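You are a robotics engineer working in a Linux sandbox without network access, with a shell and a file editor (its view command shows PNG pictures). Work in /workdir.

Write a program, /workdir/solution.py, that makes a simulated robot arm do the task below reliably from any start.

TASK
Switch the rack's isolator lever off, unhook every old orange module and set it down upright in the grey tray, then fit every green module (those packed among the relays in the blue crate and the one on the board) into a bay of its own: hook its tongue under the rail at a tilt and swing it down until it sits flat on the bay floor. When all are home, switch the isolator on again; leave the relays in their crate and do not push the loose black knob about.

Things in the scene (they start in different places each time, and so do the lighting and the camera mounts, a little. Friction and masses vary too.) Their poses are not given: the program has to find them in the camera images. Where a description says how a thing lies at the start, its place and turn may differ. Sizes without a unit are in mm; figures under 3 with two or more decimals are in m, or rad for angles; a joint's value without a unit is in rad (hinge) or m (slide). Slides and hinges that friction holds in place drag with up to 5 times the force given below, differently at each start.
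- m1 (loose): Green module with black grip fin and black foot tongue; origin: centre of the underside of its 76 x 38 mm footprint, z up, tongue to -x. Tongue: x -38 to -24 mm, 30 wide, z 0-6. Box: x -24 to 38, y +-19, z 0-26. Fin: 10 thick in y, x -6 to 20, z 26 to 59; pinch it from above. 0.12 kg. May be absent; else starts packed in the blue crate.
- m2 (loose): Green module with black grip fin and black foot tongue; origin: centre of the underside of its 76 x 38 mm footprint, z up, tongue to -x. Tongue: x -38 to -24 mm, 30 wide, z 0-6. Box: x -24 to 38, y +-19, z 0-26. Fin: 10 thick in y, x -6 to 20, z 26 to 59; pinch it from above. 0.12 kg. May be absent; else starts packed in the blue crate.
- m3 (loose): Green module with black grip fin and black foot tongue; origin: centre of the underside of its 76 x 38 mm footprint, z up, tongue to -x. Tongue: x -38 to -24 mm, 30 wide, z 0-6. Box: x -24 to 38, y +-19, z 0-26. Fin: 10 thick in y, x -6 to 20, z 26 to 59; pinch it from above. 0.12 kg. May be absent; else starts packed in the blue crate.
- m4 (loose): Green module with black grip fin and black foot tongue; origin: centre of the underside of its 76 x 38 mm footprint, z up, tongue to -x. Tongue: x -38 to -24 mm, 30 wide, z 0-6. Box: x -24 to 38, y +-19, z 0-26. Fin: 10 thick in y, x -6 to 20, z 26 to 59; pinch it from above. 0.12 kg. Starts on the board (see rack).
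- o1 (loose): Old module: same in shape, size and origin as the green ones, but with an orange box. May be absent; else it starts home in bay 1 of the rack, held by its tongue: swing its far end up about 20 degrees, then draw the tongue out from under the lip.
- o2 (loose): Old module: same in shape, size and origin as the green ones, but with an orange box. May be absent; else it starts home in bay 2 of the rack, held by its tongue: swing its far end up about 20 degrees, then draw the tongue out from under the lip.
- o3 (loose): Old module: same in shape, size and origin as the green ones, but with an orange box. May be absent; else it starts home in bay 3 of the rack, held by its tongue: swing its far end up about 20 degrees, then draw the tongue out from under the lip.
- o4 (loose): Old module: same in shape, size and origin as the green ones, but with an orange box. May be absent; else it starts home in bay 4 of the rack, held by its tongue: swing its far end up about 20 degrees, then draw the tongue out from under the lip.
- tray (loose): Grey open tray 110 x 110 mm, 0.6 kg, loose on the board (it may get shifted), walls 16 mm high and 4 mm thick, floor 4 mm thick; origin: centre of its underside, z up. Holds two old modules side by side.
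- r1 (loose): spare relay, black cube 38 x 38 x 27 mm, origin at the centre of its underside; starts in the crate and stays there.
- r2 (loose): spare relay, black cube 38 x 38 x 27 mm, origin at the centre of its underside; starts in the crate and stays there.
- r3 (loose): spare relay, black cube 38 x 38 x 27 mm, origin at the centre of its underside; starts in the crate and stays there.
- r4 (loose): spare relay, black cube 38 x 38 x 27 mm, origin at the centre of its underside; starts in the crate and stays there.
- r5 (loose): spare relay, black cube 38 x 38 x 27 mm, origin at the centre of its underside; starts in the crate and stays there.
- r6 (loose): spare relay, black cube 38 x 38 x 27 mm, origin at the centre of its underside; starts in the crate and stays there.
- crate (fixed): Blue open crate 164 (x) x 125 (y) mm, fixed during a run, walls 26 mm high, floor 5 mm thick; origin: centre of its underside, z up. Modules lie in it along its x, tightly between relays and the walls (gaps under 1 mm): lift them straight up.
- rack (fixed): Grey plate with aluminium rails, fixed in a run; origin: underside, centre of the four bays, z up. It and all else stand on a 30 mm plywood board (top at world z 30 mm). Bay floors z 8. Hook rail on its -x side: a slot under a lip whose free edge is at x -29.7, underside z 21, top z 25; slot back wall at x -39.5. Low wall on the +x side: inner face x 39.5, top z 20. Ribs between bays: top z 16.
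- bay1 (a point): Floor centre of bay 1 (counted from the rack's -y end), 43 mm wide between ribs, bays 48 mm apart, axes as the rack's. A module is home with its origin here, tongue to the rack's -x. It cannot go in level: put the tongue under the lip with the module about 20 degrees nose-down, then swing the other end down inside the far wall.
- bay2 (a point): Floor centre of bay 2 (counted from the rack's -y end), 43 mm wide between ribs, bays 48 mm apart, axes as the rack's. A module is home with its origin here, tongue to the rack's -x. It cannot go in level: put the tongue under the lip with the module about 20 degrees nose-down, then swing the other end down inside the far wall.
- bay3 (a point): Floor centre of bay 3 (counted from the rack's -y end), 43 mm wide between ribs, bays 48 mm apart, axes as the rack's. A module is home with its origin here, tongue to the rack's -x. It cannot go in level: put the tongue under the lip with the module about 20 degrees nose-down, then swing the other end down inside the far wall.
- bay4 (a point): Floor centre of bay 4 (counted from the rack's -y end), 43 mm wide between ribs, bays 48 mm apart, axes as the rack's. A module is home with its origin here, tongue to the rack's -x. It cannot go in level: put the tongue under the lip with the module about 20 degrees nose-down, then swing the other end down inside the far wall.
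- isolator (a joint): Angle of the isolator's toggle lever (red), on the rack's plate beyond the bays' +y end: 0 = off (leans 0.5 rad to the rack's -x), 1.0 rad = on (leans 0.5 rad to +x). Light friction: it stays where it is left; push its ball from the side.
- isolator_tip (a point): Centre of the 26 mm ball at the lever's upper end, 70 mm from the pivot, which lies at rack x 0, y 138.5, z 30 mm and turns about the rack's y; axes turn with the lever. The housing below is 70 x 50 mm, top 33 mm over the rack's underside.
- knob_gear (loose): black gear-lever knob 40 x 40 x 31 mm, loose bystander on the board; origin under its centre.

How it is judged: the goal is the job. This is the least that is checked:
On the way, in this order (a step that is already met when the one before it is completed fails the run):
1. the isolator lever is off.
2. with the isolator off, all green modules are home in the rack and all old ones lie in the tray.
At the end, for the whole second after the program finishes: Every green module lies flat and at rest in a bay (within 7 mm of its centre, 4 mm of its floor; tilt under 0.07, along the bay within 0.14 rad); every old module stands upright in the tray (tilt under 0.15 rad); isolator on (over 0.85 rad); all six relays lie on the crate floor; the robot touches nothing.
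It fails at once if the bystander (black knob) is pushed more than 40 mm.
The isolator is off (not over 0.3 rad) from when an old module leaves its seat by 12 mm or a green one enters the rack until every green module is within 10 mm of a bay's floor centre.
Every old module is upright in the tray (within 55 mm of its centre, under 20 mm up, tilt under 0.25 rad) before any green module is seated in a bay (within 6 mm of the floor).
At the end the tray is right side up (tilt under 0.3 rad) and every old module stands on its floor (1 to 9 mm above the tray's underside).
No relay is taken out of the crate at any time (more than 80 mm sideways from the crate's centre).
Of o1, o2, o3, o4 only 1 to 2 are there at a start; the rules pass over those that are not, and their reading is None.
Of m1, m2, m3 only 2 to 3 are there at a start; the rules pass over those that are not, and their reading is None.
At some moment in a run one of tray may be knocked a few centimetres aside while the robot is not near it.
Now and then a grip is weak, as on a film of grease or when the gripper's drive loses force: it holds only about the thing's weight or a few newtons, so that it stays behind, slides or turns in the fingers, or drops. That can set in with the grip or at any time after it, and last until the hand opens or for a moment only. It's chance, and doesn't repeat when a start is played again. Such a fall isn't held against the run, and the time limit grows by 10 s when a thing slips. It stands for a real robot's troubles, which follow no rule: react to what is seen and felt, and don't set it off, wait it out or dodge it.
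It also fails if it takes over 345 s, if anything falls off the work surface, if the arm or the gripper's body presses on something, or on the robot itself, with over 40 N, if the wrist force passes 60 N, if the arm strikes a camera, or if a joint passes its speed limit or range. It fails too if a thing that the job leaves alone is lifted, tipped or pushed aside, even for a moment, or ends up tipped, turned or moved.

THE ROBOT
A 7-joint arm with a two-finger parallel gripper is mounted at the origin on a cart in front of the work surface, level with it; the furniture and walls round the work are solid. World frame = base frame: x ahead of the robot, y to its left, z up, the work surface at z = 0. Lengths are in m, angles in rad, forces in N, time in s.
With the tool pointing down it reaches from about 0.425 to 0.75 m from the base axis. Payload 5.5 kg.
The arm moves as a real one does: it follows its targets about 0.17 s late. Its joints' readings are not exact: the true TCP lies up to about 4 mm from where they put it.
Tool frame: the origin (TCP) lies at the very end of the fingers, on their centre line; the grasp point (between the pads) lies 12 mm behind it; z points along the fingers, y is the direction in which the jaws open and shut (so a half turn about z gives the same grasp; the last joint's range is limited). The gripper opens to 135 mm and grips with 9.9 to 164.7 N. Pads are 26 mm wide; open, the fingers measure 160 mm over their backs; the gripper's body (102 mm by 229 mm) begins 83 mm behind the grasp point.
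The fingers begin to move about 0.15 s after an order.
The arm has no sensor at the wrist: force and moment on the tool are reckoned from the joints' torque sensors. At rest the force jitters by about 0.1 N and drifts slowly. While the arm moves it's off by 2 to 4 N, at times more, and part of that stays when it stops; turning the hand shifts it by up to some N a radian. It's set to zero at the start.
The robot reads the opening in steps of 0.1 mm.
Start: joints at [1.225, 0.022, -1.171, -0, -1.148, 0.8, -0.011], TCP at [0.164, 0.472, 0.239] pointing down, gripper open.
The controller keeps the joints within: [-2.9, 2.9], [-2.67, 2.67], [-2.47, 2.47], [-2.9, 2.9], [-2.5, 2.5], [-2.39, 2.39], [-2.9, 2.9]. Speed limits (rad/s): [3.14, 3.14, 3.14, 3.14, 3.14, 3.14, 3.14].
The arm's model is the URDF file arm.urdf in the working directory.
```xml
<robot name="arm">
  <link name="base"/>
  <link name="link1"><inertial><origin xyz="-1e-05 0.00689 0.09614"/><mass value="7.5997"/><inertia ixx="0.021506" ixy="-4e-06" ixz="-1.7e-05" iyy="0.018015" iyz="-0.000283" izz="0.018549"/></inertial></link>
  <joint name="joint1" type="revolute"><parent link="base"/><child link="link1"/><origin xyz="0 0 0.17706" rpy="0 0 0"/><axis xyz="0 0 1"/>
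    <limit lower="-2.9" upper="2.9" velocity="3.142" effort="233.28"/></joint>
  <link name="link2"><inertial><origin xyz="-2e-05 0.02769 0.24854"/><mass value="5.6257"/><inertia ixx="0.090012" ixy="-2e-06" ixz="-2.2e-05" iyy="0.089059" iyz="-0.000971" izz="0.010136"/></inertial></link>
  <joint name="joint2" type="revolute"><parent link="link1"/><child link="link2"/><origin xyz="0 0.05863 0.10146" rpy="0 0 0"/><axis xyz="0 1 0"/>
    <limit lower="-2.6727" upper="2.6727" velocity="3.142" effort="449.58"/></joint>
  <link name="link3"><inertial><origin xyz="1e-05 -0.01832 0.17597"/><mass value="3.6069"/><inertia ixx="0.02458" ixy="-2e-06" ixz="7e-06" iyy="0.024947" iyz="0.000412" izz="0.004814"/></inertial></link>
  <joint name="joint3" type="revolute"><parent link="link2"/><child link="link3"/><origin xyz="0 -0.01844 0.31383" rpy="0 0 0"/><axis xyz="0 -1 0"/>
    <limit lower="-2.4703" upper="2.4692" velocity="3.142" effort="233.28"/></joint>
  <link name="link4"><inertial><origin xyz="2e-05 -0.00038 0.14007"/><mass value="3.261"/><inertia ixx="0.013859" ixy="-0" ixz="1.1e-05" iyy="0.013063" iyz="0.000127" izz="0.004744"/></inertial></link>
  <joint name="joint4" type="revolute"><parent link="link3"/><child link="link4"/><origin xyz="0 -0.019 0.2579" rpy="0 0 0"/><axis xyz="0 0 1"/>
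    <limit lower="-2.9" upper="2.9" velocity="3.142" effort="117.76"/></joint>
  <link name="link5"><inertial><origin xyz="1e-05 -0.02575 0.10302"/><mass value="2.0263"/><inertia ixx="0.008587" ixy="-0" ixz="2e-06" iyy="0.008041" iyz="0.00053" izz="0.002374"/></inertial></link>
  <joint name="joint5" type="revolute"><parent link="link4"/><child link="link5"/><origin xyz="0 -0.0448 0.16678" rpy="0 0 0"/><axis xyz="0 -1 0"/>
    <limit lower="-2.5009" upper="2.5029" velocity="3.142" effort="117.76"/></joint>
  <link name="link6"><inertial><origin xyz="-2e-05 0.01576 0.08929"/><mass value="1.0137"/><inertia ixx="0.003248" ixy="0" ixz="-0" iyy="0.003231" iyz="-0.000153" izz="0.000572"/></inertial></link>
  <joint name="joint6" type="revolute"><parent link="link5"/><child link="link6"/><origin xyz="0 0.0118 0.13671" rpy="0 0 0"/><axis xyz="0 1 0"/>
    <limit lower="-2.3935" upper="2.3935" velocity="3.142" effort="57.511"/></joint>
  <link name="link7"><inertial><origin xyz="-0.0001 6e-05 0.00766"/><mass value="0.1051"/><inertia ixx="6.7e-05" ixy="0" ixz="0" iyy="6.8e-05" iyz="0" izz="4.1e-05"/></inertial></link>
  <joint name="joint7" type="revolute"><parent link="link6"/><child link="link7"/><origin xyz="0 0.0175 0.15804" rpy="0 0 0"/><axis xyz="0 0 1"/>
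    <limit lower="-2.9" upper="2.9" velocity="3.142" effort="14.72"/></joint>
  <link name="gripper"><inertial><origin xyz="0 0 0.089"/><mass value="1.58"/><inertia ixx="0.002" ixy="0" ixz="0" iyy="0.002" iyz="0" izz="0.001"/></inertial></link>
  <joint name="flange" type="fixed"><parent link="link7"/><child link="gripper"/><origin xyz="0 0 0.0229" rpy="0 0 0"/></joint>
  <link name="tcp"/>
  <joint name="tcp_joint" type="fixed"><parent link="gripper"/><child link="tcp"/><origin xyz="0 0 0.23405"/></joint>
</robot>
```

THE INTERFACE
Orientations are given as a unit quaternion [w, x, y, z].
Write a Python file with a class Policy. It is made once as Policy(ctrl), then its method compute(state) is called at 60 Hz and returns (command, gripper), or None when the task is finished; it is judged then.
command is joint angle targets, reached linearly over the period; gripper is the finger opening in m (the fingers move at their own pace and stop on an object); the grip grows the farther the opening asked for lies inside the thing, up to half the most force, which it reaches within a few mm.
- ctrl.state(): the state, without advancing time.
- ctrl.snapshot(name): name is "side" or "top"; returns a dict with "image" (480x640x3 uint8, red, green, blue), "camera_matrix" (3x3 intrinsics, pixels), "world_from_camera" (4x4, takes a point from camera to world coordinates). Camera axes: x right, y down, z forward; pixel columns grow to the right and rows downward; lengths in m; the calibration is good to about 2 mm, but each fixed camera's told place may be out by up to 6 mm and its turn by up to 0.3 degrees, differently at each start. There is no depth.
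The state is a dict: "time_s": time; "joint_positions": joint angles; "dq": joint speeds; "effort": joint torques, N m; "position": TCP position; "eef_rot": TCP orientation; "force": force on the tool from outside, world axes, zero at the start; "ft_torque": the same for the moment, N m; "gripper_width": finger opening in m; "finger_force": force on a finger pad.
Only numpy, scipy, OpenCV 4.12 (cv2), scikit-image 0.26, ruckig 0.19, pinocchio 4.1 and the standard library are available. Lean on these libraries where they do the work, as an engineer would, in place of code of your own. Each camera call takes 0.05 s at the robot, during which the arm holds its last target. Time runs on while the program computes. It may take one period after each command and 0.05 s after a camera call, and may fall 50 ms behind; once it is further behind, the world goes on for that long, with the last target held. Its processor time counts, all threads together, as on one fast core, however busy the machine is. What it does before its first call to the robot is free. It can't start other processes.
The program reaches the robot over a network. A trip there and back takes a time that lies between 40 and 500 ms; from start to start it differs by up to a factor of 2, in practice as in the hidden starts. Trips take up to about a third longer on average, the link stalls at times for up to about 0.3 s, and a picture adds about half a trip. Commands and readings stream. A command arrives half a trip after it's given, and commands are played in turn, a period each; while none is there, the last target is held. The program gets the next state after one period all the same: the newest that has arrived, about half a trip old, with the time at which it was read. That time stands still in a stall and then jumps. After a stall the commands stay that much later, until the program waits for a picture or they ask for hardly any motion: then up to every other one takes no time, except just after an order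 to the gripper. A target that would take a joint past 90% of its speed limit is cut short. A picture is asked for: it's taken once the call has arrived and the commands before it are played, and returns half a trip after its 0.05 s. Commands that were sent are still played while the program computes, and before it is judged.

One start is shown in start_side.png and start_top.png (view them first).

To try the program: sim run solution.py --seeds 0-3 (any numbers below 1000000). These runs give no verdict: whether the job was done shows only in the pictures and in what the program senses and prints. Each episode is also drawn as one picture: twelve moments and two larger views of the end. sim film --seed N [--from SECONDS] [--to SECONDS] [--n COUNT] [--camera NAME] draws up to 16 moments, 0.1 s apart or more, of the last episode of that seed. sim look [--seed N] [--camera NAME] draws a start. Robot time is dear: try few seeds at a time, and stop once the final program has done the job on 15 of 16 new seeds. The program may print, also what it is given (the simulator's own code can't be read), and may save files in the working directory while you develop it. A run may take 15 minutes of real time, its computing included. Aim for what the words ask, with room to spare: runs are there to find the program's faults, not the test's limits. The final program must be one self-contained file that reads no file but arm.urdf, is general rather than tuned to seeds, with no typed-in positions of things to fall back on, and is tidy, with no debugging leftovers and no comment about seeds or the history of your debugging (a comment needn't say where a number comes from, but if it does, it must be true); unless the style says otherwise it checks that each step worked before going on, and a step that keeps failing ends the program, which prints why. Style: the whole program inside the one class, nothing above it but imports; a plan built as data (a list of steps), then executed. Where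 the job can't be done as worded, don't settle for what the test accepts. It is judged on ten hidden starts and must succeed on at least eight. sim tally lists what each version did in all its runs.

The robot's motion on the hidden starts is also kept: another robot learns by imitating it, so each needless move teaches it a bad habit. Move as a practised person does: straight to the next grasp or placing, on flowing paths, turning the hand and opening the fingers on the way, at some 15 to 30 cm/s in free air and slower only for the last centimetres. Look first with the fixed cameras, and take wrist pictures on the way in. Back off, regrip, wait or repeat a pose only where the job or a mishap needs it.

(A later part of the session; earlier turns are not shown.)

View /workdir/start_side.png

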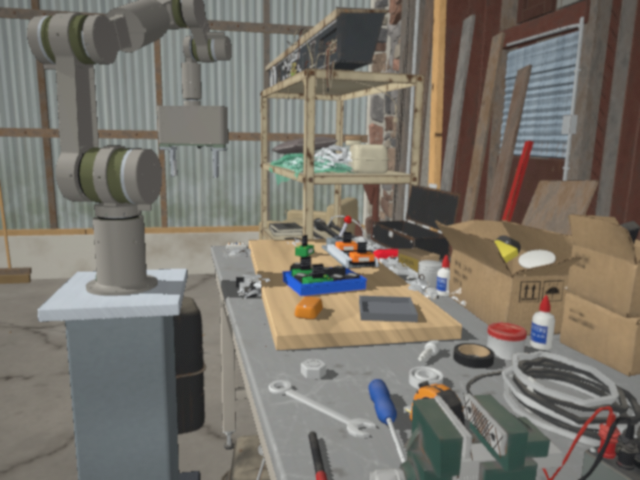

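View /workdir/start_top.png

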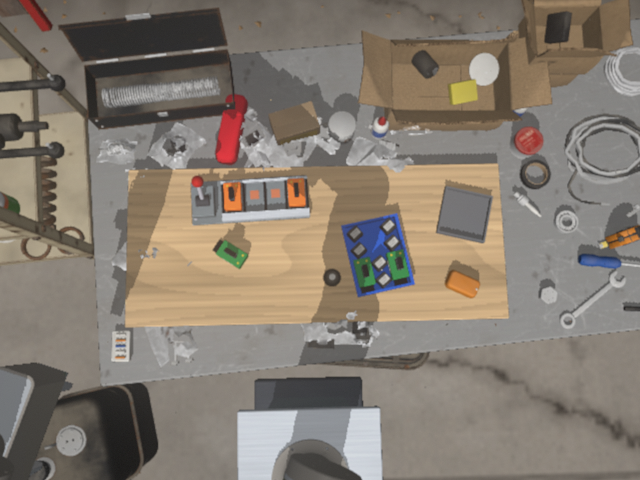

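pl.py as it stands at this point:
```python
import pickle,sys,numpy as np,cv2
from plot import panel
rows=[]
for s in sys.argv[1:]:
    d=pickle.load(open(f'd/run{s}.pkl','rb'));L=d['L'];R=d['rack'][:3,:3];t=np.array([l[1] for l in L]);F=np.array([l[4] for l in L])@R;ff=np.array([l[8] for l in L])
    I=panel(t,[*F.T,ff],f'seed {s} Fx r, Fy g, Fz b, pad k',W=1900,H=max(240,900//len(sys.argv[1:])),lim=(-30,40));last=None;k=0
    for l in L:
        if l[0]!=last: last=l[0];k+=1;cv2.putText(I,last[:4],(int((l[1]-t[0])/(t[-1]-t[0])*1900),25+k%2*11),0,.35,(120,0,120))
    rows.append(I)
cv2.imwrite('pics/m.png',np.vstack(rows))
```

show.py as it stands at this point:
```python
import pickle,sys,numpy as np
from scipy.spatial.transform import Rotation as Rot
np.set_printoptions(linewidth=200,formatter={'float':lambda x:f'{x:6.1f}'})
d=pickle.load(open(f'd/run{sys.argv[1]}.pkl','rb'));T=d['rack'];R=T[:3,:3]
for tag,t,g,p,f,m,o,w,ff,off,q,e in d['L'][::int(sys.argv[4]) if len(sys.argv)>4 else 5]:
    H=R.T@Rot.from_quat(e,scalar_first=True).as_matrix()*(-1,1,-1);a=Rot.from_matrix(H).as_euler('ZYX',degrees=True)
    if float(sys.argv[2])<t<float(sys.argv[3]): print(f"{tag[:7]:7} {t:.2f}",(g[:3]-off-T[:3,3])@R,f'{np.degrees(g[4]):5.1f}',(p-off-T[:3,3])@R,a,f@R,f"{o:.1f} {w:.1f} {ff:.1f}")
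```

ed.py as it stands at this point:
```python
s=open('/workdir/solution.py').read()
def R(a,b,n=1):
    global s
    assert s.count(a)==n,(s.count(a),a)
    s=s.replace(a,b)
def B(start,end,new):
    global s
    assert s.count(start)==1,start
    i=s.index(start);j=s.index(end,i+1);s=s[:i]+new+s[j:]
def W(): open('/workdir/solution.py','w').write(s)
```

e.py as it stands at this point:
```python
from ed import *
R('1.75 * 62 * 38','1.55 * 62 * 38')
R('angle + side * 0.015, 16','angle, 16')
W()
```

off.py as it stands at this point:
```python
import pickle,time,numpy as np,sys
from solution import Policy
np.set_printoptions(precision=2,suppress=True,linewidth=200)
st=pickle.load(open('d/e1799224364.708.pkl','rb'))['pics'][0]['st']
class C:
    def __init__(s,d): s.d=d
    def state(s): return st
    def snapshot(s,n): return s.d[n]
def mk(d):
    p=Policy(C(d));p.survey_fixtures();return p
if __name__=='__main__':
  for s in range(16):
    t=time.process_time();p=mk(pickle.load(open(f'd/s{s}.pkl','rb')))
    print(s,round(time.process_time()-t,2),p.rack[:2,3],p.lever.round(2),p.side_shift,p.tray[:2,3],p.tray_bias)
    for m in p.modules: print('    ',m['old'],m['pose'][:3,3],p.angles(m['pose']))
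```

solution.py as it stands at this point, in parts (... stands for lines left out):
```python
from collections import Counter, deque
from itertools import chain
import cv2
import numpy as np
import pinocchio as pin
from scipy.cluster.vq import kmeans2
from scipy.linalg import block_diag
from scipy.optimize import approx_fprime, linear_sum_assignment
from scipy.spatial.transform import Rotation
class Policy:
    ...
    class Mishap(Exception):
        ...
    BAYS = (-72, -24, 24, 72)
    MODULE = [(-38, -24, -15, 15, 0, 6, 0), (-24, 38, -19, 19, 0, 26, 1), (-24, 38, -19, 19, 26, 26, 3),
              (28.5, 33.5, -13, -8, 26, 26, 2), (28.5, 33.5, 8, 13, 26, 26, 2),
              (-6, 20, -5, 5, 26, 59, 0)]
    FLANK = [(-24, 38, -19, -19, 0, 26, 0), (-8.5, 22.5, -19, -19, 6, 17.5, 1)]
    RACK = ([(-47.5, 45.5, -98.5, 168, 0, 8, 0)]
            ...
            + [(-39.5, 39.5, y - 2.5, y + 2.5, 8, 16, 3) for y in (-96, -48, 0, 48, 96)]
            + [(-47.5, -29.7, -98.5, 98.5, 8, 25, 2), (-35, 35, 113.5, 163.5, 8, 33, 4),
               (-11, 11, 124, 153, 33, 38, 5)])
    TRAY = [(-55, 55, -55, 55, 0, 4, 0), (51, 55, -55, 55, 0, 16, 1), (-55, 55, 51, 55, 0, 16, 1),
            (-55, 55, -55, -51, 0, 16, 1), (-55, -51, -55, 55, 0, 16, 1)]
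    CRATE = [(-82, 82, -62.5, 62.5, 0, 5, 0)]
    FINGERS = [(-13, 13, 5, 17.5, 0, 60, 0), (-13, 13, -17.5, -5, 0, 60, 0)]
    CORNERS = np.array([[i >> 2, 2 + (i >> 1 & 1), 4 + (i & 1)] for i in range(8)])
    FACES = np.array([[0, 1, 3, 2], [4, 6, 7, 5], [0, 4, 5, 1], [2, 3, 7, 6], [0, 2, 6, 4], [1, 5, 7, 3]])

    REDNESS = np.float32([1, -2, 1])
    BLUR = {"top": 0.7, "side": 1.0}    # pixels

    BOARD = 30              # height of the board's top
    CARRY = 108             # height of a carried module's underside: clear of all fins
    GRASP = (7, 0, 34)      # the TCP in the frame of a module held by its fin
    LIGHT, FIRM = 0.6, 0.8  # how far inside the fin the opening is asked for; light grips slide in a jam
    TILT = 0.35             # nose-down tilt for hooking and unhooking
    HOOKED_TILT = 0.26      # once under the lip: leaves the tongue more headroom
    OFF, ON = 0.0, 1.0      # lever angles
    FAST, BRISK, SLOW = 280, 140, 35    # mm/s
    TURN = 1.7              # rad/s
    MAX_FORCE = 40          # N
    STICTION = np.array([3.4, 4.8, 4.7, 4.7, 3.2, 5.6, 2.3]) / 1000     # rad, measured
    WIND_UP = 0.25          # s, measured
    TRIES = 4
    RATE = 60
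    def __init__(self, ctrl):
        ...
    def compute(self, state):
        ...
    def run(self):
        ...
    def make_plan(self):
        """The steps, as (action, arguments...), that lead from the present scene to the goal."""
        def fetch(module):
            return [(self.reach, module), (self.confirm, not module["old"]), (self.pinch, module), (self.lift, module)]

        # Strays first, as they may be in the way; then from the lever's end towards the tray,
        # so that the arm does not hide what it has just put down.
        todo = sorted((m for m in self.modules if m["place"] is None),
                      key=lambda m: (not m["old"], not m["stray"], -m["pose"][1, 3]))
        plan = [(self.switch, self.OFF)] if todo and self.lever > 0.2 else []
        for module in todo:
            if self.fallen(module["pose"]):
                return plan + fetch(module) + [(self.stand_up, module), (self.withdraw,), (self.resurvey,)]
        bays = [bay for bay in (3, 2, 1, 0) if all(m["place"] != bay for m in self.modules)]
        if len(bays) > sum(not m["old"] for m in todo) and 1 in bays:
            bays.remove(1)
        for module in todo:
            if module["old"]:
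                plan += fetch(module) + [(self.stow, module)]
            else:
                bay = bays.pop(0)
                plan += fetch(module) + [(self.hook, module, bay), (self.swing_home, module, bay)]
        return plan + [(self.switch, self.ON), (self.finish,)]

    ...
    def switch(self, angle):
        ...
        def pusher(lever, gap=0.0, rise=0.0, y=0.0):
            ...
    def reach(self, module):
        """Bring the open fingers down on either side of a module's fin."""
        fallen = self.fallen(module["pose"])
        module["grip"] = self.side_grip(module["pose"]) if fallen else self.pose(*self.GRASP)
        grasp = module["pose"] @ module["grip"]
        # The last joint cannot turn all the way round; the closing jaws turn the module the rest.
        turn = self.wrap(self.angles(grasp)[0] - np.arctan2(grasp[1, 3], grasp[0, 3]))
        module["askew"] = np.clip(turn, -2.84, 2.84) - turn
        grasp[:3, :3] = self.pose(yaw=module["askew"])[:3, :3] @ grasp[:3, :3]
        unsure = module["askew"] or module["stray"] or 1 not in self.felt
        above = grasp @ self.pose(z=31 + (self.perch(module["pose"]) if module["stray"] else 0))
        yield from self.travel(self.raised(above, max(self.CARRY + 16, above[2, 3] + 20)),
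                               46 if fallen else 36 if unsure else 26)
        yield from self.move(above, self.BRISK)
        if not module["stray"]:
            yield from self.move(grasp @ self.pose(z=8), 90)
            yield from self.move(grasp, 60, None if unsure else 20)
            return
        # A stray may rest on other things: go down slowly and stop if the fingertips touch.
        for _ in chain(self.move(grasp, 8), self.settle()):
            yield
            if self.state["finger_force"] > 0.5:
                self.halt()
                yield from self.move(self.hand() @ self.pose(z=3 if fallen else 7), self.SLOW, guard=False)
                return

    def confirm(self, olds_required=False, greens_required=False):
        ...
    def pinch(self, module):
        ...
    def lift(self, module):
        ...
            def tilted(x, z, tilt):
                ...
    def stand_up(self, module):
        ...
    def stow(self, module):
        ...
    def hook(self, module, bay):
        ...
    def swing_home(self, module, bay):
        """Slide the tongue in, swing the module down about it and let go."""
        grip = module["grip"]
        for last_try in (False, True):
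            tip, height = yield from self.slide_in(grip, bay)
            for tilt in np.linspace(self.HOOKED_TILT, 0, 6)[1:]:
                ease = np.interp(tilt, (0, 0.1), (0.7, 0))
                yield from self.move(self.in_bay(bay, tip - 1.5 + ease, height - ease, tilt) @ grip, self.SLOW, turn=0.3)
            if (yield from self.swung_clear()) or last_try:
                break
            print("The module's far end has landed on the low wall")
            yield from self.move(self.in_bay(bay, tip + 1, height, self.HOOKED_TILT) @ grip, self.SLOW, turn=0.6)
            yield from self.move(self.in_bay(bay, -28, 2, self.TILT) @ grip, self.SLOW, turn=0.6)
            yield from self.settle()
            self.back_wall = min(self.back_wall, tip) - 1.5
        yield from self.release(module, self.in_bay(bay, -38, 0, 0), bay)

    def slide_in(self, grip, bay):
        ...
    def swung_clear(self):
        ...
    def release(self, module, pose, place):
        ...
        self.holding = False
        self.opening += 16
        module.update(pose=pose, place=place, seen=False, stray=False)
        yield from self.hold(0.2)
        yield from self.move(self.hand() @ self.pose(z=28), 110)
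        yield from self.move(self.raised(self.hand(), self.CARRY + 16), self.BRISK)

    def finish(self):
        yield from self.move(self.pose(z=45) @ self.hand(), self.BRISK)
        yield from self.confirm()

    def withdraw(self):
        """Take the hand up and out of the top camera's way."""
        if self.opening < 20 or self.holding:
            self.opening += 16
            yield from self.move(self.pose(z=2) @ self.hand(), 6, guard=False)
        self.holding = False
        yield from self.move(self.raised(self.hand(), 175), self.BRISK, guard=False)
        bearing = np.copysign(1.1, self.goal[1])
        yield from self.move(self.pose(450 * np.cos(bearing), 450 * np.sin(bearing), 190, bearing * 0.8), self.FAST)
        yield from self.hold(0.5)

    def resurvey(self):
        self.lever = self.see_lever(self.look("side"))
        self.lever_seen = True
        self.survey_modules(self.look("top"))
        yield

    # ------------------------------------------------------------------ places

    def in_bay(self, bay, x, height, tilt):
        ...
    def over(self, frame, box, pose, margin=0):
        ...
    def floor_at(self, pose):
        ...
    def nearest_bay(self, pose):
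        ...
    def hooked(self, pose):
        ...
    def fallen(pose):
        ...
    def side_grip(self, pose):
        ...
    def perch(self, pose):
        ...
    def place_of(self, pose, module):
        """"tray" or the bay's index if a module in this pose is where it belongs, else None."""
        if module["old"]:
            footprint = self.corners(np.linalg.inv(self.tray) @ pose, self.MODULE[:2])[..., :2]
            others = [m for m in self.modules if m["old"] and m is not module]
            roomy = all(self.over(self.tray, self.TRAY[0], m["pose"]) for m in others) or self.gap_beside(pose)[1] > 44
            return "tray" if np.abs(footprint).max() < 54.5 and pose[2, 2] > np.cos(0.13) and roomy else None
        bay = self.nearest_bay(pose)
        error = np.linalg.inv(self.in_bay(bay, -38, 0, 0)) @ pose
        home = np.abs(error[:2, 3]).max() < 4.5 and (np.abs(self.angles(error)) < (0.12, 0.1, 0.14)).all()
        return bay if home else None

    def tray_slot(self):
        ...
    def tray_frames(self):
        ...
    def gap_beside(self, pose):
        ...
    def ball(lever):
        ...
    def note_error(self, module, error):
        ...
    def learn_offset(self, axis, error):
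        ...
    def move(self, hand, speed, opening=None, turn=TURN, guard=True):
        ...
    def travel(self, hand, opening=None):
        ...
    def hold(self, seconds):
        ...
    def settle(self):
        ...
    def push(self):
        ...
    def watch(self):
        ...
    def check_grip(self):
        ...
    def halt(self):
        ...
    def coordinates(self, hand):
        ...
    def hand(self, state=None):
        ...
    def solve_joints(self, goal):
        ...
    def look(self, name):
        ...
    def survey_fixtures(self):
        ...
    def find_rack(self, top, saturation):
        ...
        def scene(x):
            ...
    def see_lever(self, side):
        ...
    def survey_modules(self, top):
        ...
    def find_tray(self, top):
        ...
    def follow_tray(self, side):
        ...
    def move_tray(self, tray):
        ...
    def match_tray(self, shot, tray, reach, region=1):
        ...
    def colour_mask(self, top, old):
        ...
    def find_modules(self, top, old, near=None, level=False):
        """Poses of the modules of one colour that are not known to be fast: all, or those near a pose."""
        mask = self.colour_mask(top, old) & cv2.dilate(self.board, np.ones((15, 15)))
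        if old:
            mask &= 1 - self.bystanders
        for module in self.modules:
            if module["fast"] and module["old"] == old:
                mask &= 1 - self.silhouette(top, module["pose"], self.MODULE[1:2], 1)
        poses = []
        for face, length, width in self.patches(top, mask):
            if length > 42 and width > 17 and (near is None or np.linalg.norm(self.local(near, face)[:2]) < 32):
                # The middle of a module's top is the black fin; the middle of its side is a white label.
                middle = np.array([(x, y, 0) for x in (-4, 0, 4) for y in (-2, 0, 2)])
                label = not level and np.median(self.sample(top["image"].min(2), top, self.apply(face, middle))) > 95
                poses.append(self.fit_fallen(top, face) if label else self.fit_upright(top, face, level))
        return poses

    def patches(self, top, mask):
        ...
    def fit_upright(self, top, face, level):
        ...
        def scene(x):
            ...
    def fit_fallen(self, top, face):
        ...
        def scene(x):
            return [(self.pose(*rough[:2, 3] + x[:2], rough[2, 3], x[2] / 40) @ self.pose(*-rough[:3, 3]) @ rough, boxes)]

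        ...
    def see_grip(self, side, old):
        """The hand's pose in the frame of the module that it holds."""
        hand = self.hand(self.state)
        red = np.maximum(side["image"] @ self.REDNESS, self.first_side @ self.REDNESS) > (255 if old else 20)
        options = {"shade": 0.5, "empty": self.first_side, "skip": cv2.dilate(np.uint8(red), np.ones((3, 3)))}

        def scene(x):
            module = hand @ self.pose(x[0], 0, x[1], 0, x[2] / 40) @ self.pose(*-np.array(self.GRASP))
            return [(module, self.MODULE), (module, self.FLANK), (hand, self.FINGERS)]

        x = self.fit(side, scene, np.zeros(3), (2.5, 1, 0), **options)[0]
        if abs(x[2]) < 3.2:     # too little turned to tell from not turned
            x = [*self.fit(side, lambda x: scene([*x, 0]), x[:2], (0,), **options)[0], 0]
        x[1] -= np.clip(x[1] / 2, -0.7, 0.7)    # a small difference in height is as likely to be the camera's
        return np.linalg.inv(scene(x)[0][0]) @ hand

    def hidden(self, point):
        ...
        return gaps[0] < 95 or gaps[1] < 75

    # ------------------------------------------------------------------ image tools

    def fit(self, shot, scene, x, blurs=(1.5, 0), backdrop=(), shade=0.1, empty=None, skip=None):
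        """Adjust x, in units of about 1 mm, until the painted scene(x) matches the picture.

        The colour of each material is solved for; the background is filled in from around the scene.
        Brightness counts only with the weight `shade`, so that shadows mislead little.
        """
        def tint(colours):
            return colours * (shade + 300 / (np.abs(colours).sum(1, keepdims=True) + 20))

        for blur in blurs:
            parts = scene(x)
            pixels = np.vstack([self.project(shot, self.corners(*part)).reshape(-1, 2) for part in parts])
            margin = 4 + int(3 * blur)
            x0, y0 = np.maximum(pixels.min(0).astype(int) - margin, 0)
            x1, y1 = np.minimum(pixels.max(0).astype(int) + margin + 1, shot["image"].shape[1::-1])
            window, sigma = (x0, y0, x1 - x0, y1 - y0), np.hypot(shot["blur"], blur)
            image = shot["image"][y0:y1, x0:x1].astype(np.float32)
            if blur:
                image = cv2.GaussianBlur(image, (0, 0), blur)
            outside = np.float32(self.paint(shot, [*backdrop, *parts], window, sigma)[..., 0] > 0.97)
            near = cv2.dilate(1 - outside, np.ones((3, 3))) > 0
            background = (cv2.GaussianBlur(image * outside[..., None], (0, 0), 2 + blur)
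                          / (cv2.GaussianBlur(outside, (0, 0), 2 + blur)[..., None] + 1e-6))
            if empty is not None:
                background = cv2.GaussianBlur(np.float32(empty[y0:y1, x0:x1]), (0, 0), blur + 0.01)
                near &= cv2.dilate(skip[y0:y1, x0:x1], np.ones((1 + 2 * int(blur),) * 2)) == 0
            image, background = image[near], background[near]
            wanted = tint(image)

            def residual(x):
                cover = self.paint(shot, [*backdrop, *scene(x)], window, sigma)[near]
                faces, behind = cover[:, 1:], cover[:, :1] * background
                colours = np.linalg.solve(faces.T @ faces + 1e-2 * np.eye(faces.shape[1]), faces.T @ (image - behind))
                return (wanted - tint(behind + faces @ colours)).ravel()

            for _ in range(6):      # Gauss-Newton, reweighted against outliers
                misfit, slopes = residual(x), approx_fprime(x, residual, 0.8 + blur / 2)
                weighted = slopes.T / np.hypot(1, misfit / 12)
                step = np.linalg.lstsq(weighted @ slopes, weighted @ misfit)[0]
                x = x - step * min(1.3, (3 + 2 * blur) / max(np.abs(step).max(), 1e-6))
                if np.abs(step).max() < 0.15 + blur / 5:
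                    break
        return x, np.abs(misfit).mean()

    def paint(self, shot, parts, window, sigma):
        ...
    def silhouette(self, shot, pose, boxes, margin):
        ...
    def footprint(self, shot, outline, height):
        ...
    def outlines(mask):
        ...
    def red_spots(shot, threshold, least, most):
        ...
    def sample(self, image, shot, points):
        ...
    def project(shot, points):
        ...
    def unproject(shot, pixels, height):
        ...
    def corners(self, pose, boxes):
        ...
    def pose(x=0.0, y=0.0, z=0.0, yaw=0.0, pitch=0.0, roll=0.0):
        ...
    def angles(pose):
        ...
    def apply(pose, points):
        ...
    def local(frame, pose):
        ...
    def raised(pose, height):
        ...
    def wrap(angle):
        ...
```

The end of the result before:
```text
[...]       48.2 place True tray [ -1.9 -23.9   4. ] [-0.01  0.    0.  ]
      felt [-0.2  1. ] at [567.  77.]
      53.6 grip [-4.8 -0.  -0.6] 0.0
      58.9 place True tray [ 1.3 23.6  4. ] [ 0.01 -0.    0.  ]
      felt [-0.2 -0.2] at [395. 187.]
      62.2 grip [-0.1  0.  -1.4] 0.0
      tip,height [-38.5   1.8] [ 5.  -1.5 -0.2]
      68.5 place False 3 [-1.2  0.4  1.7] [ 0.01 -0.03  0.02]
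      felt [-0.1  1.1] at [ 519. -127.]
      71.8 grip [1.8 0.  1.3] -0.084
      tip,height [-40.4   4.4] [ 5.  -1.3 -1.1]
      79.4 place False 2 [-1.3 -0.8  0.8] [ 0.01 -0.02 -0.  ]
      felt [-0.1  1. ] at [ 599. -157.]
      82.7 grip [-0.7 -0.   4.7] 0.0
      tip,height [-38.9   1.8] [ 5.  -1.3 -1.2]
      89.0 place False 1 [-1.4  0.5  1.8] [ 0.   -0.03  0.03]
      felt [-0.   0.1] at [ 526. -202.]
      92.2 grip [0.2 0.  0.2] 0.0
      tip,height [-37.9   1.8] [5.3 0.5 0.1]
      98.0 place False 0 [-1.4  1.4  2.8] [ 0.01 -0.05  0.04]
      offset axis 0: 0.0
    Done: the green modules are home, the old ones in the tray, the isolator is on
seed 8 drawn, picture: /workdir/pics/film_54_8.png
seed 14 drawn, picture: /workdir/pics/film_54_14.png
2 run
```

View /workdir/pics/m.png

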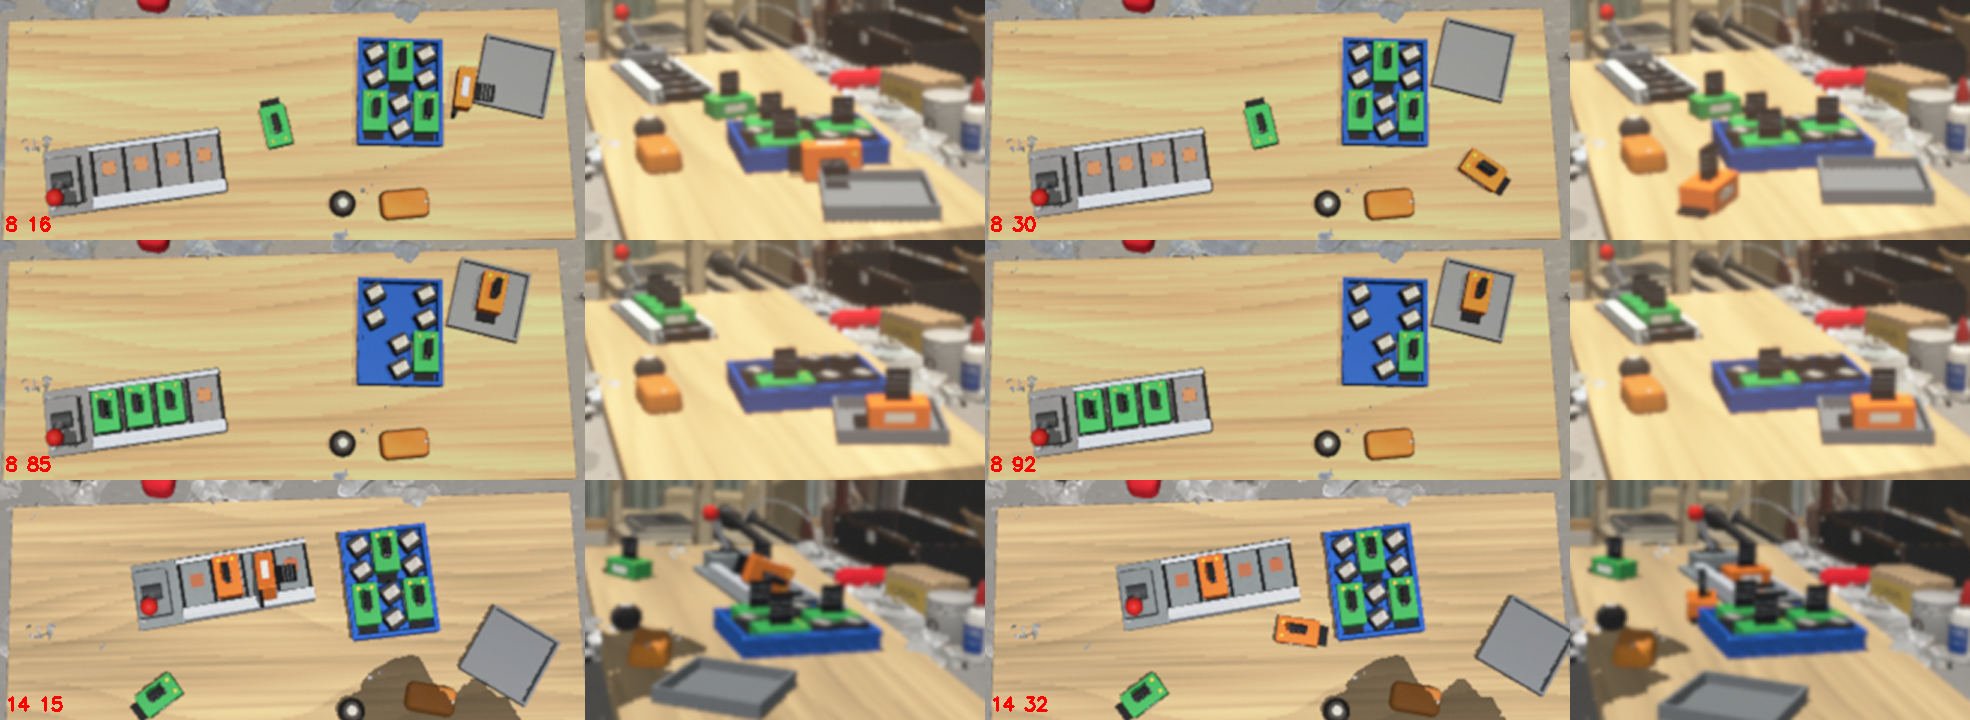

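```bash
cd /workdir && export OMP_NUM_THREADS=1; python pl.py 8 14; python show.py 8 80.6 81.9 5;echo; python show.py 8 87.6 88.8 5
```

View /workdir/pics/m.png

```text
pinch   80.61 [  27.3 -410.1   39.0]   0.0 [  27.4 -410.0   38.9] [  -9.3   -0.0    0.0] [  -0.6    4.2    1.2] 9.4 14.6 0.0
pinch   80.68 [  27.3 -410.1   39.0]   0.0 [  27.4 -410.0   38.9] [  -9.3   -0.0    0.0] [  -0.7    4.1    1.1] 9.4 12.6 0.0
pinch   80.78 [  27.3 -410.1   39.0]   0.0 [  27.4 -410.0   38.9] [  -9.3   -0.0    0.0] [  -0.6    4.2    1.1] 9.4 10.3 0.1
lift    80.84 [  27.3 -410.1   39.1]   0.0 [  27.4 -409.9   38.9] [  -9.3   -0.0    0.0] [  -0.1    6.8    3.0] 9.4 9.9 21.9
lift    80.93 [  27.3 -410.1   39.9]   0.0 [  27.4 -409.9   38.9] [  -9.3   -0.0    0.0] [  -0.1    6.8    3.2] 9.4 9.9 22.3
lift    81.03 [  27.3 -410.1   42.3]   0.0 [  27.4 -409.9   38.9] [  -9.3   -0.0    0.0] [   0.2    6.9    2.3] 9.4 9.9 19.5
lift    81.10 [  27.3 -410.0   46.4]   0.0 [  27.4 -409.9   38.9] [  -9.3   -0.0    0.0] [   0.2    5.8    1.2] 9.4 10.0 4.6
lift    81.19 [  27.3 -410.0   51.9]   0.0 [  27.4 -409.9   38.9] [  -9.3   -0.0    0.0] [   0.2    5.8    1.0] 9.4 10.0 4.3
lift    81.28 [  27.3 -410.0   58.6]   0.0 [  27.6 -410.1   39.3] [  -9.3   -0.0    0.0] [   0.8    6.9   -0.3] 9.4 10.0 4.3
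lift    81.36 [  27.3 -410.0   66.2]   0.0 [  27.3 -409.9   41.6] [  -9.3    0.0    0.0] [  -0.5    5.1   -1.1] 9.4 10.0 4.3
lift    81.44 [  27.3 -410.0   75.3]   0.0 [  26.8 -409.6   45.5] [  -9.3    0.1    0.1] [   0.0    5.8   -2.7] 9.4 10.0 4.3
lift    81.52 [  27.3 -410.0   85.9]   0.0 [  27.0 -409.7   50.8] [  -9.3    0.1    0.1] [   0.2    5.3   -2.5] 9.4 10.0 4.3
hook    81.61 [  27.3 -409.7   97.0]  -0.0 [  27.3 -409.9   58.5] [  -9.3    0.0    0.0] [  -1.0    4.7   -1.7] 9.4 9.9 4.3
withdra 81.69 [  27.0 -405.3  106.4]  -0.3 [  27.4 -410.0   66.4] [  -9.3   -0.0    0.0] [   0.4    5.8   -2.0] 25.4 9.5 0.0
withdra 81.78 [  26.4 -395.0  111.6]  -0.9 [  27.5 -410.1   75.5] [  -9.3   -0.0    0.0] [   0.4    4.5   -2.6] 25.4 9.4 0.0
withdra 81.86 [  25.9 -385.5  113.3]  -1.5 [  27.5 -410.0   85.5] [  -9.3   -0.0    0.0] [  -0.7    4.3   -1.1] 25.4 9.4 0.0

pinch   87.62 [  27.3 -410.1   39.0]   0.0 [  27.1 -410.3   39.0] [  -9.3    0.0   -0.0] [  -1.0    5.3    0.4] 9.4 14.6 0.0
pinch   87.72 [  27.3 -410.1   39.0]   0.0 [  27.1 -410.3   39.0] [  -9.3    0.0   -0.0] [  -1.0    5.3    0.5] 9.4 12.1 0.0
pinch   87.80 [  27.3 -410.1   39.0]   0.0 [  27.1 -410.2   39.0] [  -9.3    0.0   -0.0] [   0.2   12.4    5.8] 9.4 10.1 3.9
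lift    87.87 [  27.3 -410.1   39.1]   0.0 [  27.2 -410.0   39.0] [  -9.3    0.0   -0.0] [  -2.6   10.1    2.7] 9.4 9.9 22.6
lift    87.96 [  27.3 -410.0   40.2]   0.0 [  27.2 -410.0   39.0] [  -9.3    0.0   -0.0] [  -2.7    9.8    3.1] 9.4 9.9 22.9
lift    88.05 [  27.3 -409.8   43.0]   0.0 [  27.2 -410.0   39.0] [  -9.3    0.0   -0.0] [  -1.1    9.0    0.7] 9.4 10.0 8.7
lift    88.12 [  27.3 -409.7   47.4]   0.0 [  27.2 -410.0   39.0] [  -9.3    0.0   -0.0] [  -0.9    8.3    0.5] 9.4 10.0 5.2
lift    88.21 [  27.3 -409.7   53.1]   0.0 [  27.2 -410.1   39.0] [  -9.3    0.0   -0.0] [  -0.8    8.3    0.5] 9.4 10.0 5.1
lift    88.29 [  27.3 -409.7   60.0]   0.0 [  27.3 -410.1   39.2] [  -9.3    0.0   -0.0] [  -0.3    7.9   -1.1] 9.4 10.1 5.0
lift    88.38 [  27.3 -409.7   67.9]   0.0 [  27.1 -410.0   41.4] [  -9.3    0.1   -0.0] [  -0.3    7.3   -2.1] 9.4 10.0 5.1
lift    88.47 [  27.3 -409.7   77.3]   0.0 [  26.6 -409.7   45.9] [  -9.3    0.1    0.0] [  -0.4    6.3   -2.8] 9.4 10.0 5.0
lift    88.54 [  27.3 -409.7   88.1]   0.0 [  26.8 -409.9   51.5] [  -9.3    0.1    0.0] [  -0.2    5.8   -2.4] 9.4 10.0 5.0
hook    88.62 [  27.3 -409.0   99.1]  -0.0 [  27.1 -410.0   58.5] [  -9.3    0.0   -0.0] [   1.0    5.9   -3.4] 9.4 9.9 5.0
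withdra 88.72 [  27.0 -403.3  107.8]  -0.4 [  27.4 -410.2   67.3] [  -9.3   -0.0   -0.0] [   0.8    5.7   -1.8] 25.4 9.5 0.0
```

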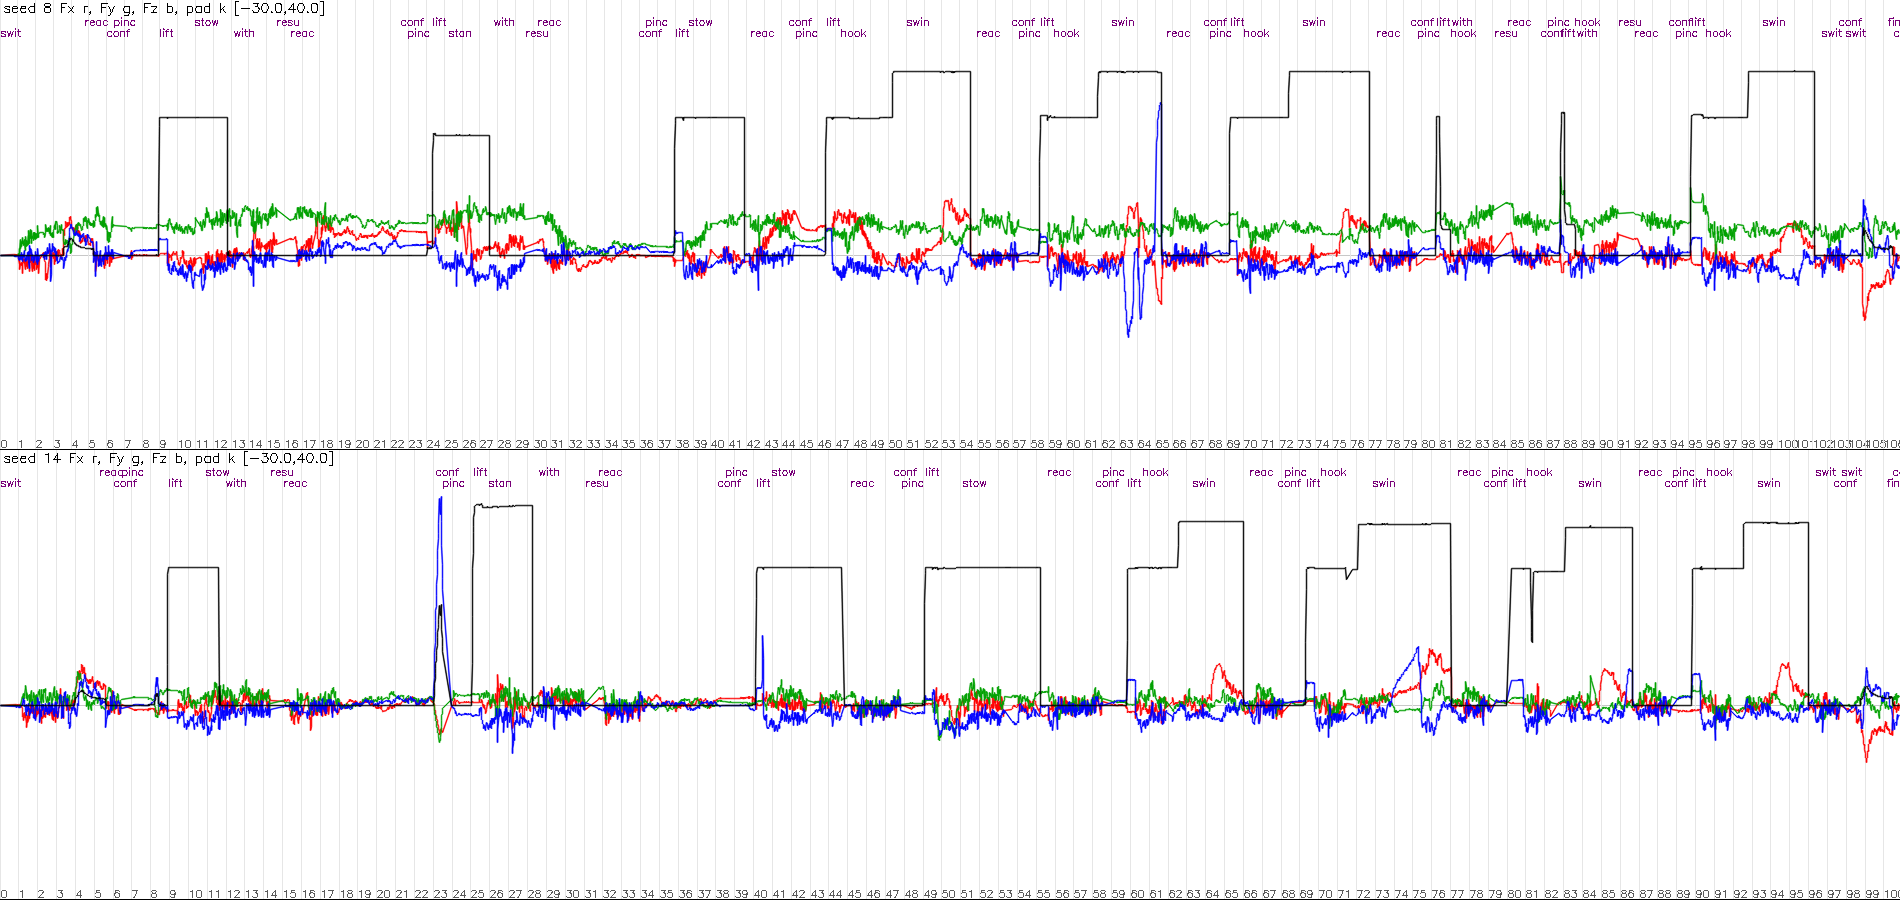

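```bash
cd /workdir && export OMP_NUM_THREADS=1; cat > e.py <<'E'
from ed import *
import ed
R('if abs(x[2]) < 3.2:     # too little turned to tell from not turned','if abs(x[2]) / 40 < 0.13:       # too little turned to tell from not turned')
R('TRIES = 4','TRIES = 5')
ed.s=ed.s.replace('"fast"','"secure"').replace('fast=not','secure=not').replace('known to be fast','known to be secure')
R('''        The colour of each material is solved for; the background is filled in from around the scene.
        Brightness counts only with the weight `shade`, so that shadows mislead little.
''','''        One pass is made for each of the `blurs`. The colour of each material is solved for. Behind the
        scene lie the `backdrop` parts and colours filled in from around it, or else the picture `empty`,
        whose pixels in the mask `skip` are left out. Brightness counts only with the weight `shade`, so
        that shadows mislead little. Returns x and the mean misfit.
''')
R('''                yield from self.move(self.in_bay(bay, tip - 1.5 + ease, height - ease, tilt) @ grip, self.SLOW, turn=0.3)
''','''                pose = self.in_bay(bay, tip - 1.5 + ease, height - ease, tilt)
                yield from self.move(pose @ grip, self.SLOW, turn=0.3)
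''')
R('''            return [(self.pose(*rough[:2, 3] + x[:2], rough[2, 3], x[2] / 40) @ self.pose(*-rough[:3, 3]) @ rough, boxes)]
''','''            moved = self.pose(*rough[:2, 3] + x[:2], rough[2, 3], x[2] / 40)
            return [(moved @ self.pose(*-rough[:3, 3]) @ rough, boxes)]
''')
R('''            self.modules += [{"old": old, "place": None, "seen": True, "stray": False, "secure": self.floor_at(pose) > 0,
                              "pose": self.in_bay(self.nearest_bay(pose), -38, 0, 0) if old else pose}
                             for pose in self.find_modules(top, old, level=True)]
''','''            for pose in self.find_modules(top, old, level=True):
                self.modules.append({"old": old, "secure": self.floor_at(pose) > 0,
                                     "pose": self.in_bay(self.nearest_bay(pose), -38, 0, 0) if old else pose,
                                     "place": None, "seen": True, "stray": False})
''')
R('''        """"tray" or the bay's index if a module in this pose is where it belongs, else None."""''','''        """The word "tray" or a bay's index if a module in this pose is where it belongs, else None."""''')
R('''    def finish(self):
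''','''    def finish(self):
        """Take the hand clear of the lever and see that it is on."""
''')
R('''    def resurvey(self):
''','''    def resurvey(self):
        """Look again at everything that can have moved."""
''')
R('''        if len(bays) > sum(not m["old"] for m in todo) and 1 in bays:
''','''        if len(bays) > sum(not m["old"] for m in todo) and 1 in bays:       # one to spare: leave an inner bay empty
''')
R('''    CORNERS = np.array''','''    # Indices of a box's corners into its bounds, and of its faces into its corners.
    CORNERS = np.array''')
R('''    REDNESS = np.float32([1, -2, 1])
    BLUR = {"top": 0.7, "side": 1.0}    # pixels''','''    REDNESS = np.float32([1, -2, 1])    # weights of red, green and blue
    BLUR = {"top": 0.7, "side": 1.0}    # pixels''')
R('''    TRIES = 5
    RATE = 60''','''    TRIES = 5               # failures of one step, without progress, that end the program
    RATE = 60               # Hz''')
R('self.move(grasp, 8), self.settle()','self.move(grasp, 9), self.settle()')
W()
E
python e.py; awk 'length>120{print FILENAME": "FNR}' solution.py; python -m pyflakes solution.py 2>/dev/null; grep -n -i 'seed\|debug' solution.py; python off.py | grep -v '^   ' | wc -l; sim run solution.py --seeds 100-103
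```

```text
16
seed 100: ran (63.6 s, 0.62 s of it while the program computed)
  peaks (forces smoothed over 0.04 s; joint_speed as a share of its limit): {'wrist_N': 16.61, 'joint_speed': 0.73}
  printed:
    Done: the green modules are home, the old ones in the tray, the isolator is on
seed 101: ran (67.73 s, 0.72 s of it while the program computed)
  peaks (forces smoothed over 0.04 s; joint_speed as a share of its limit): {'wrist_N': 8.83, 'joint_speed': 0.68}
  printed:
    The back wall was not felt: the module may be sliding in the fingers
    Done: the green modules are home, the old ones in the tray, the isolator is on
seed 102: ran (59.37 s, 0.46 s of it while the program computed)
  peaks (forces smoothed over 0.04 s; joint_speed as a share of its limit): {'wrist_N': 15.14, 'joint_speed': 0.69}
  printed:
    The back wall was not felt: the module may be sliding in the fingers
    Done: the green modules are home, the old ones in the tray, the isolator is on
seed 103: ran (76.44 s, 0.92 s of it while the program computed)
  peaks (forces smoothed over 0.04 s; joint_speed as a share of its limit): {'wrist_N': 14.8, 'joint_speed': 0.66}
  printed:
    Done: the green modules are home, the old ones in the tray, the isolator is on
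seed 100 drawn, picture: /workdir/pics/film_58_100.png
seed 101 drawn, picture: /workdir/pics/film_58_101.png
seed 102 drawn, picture: /workdir/pics/film_58_102.png
seed 103 drawn, picture: /workdir/pics/film_58_103.png
4 run
```

View /workdir/pics/film_58_101.png

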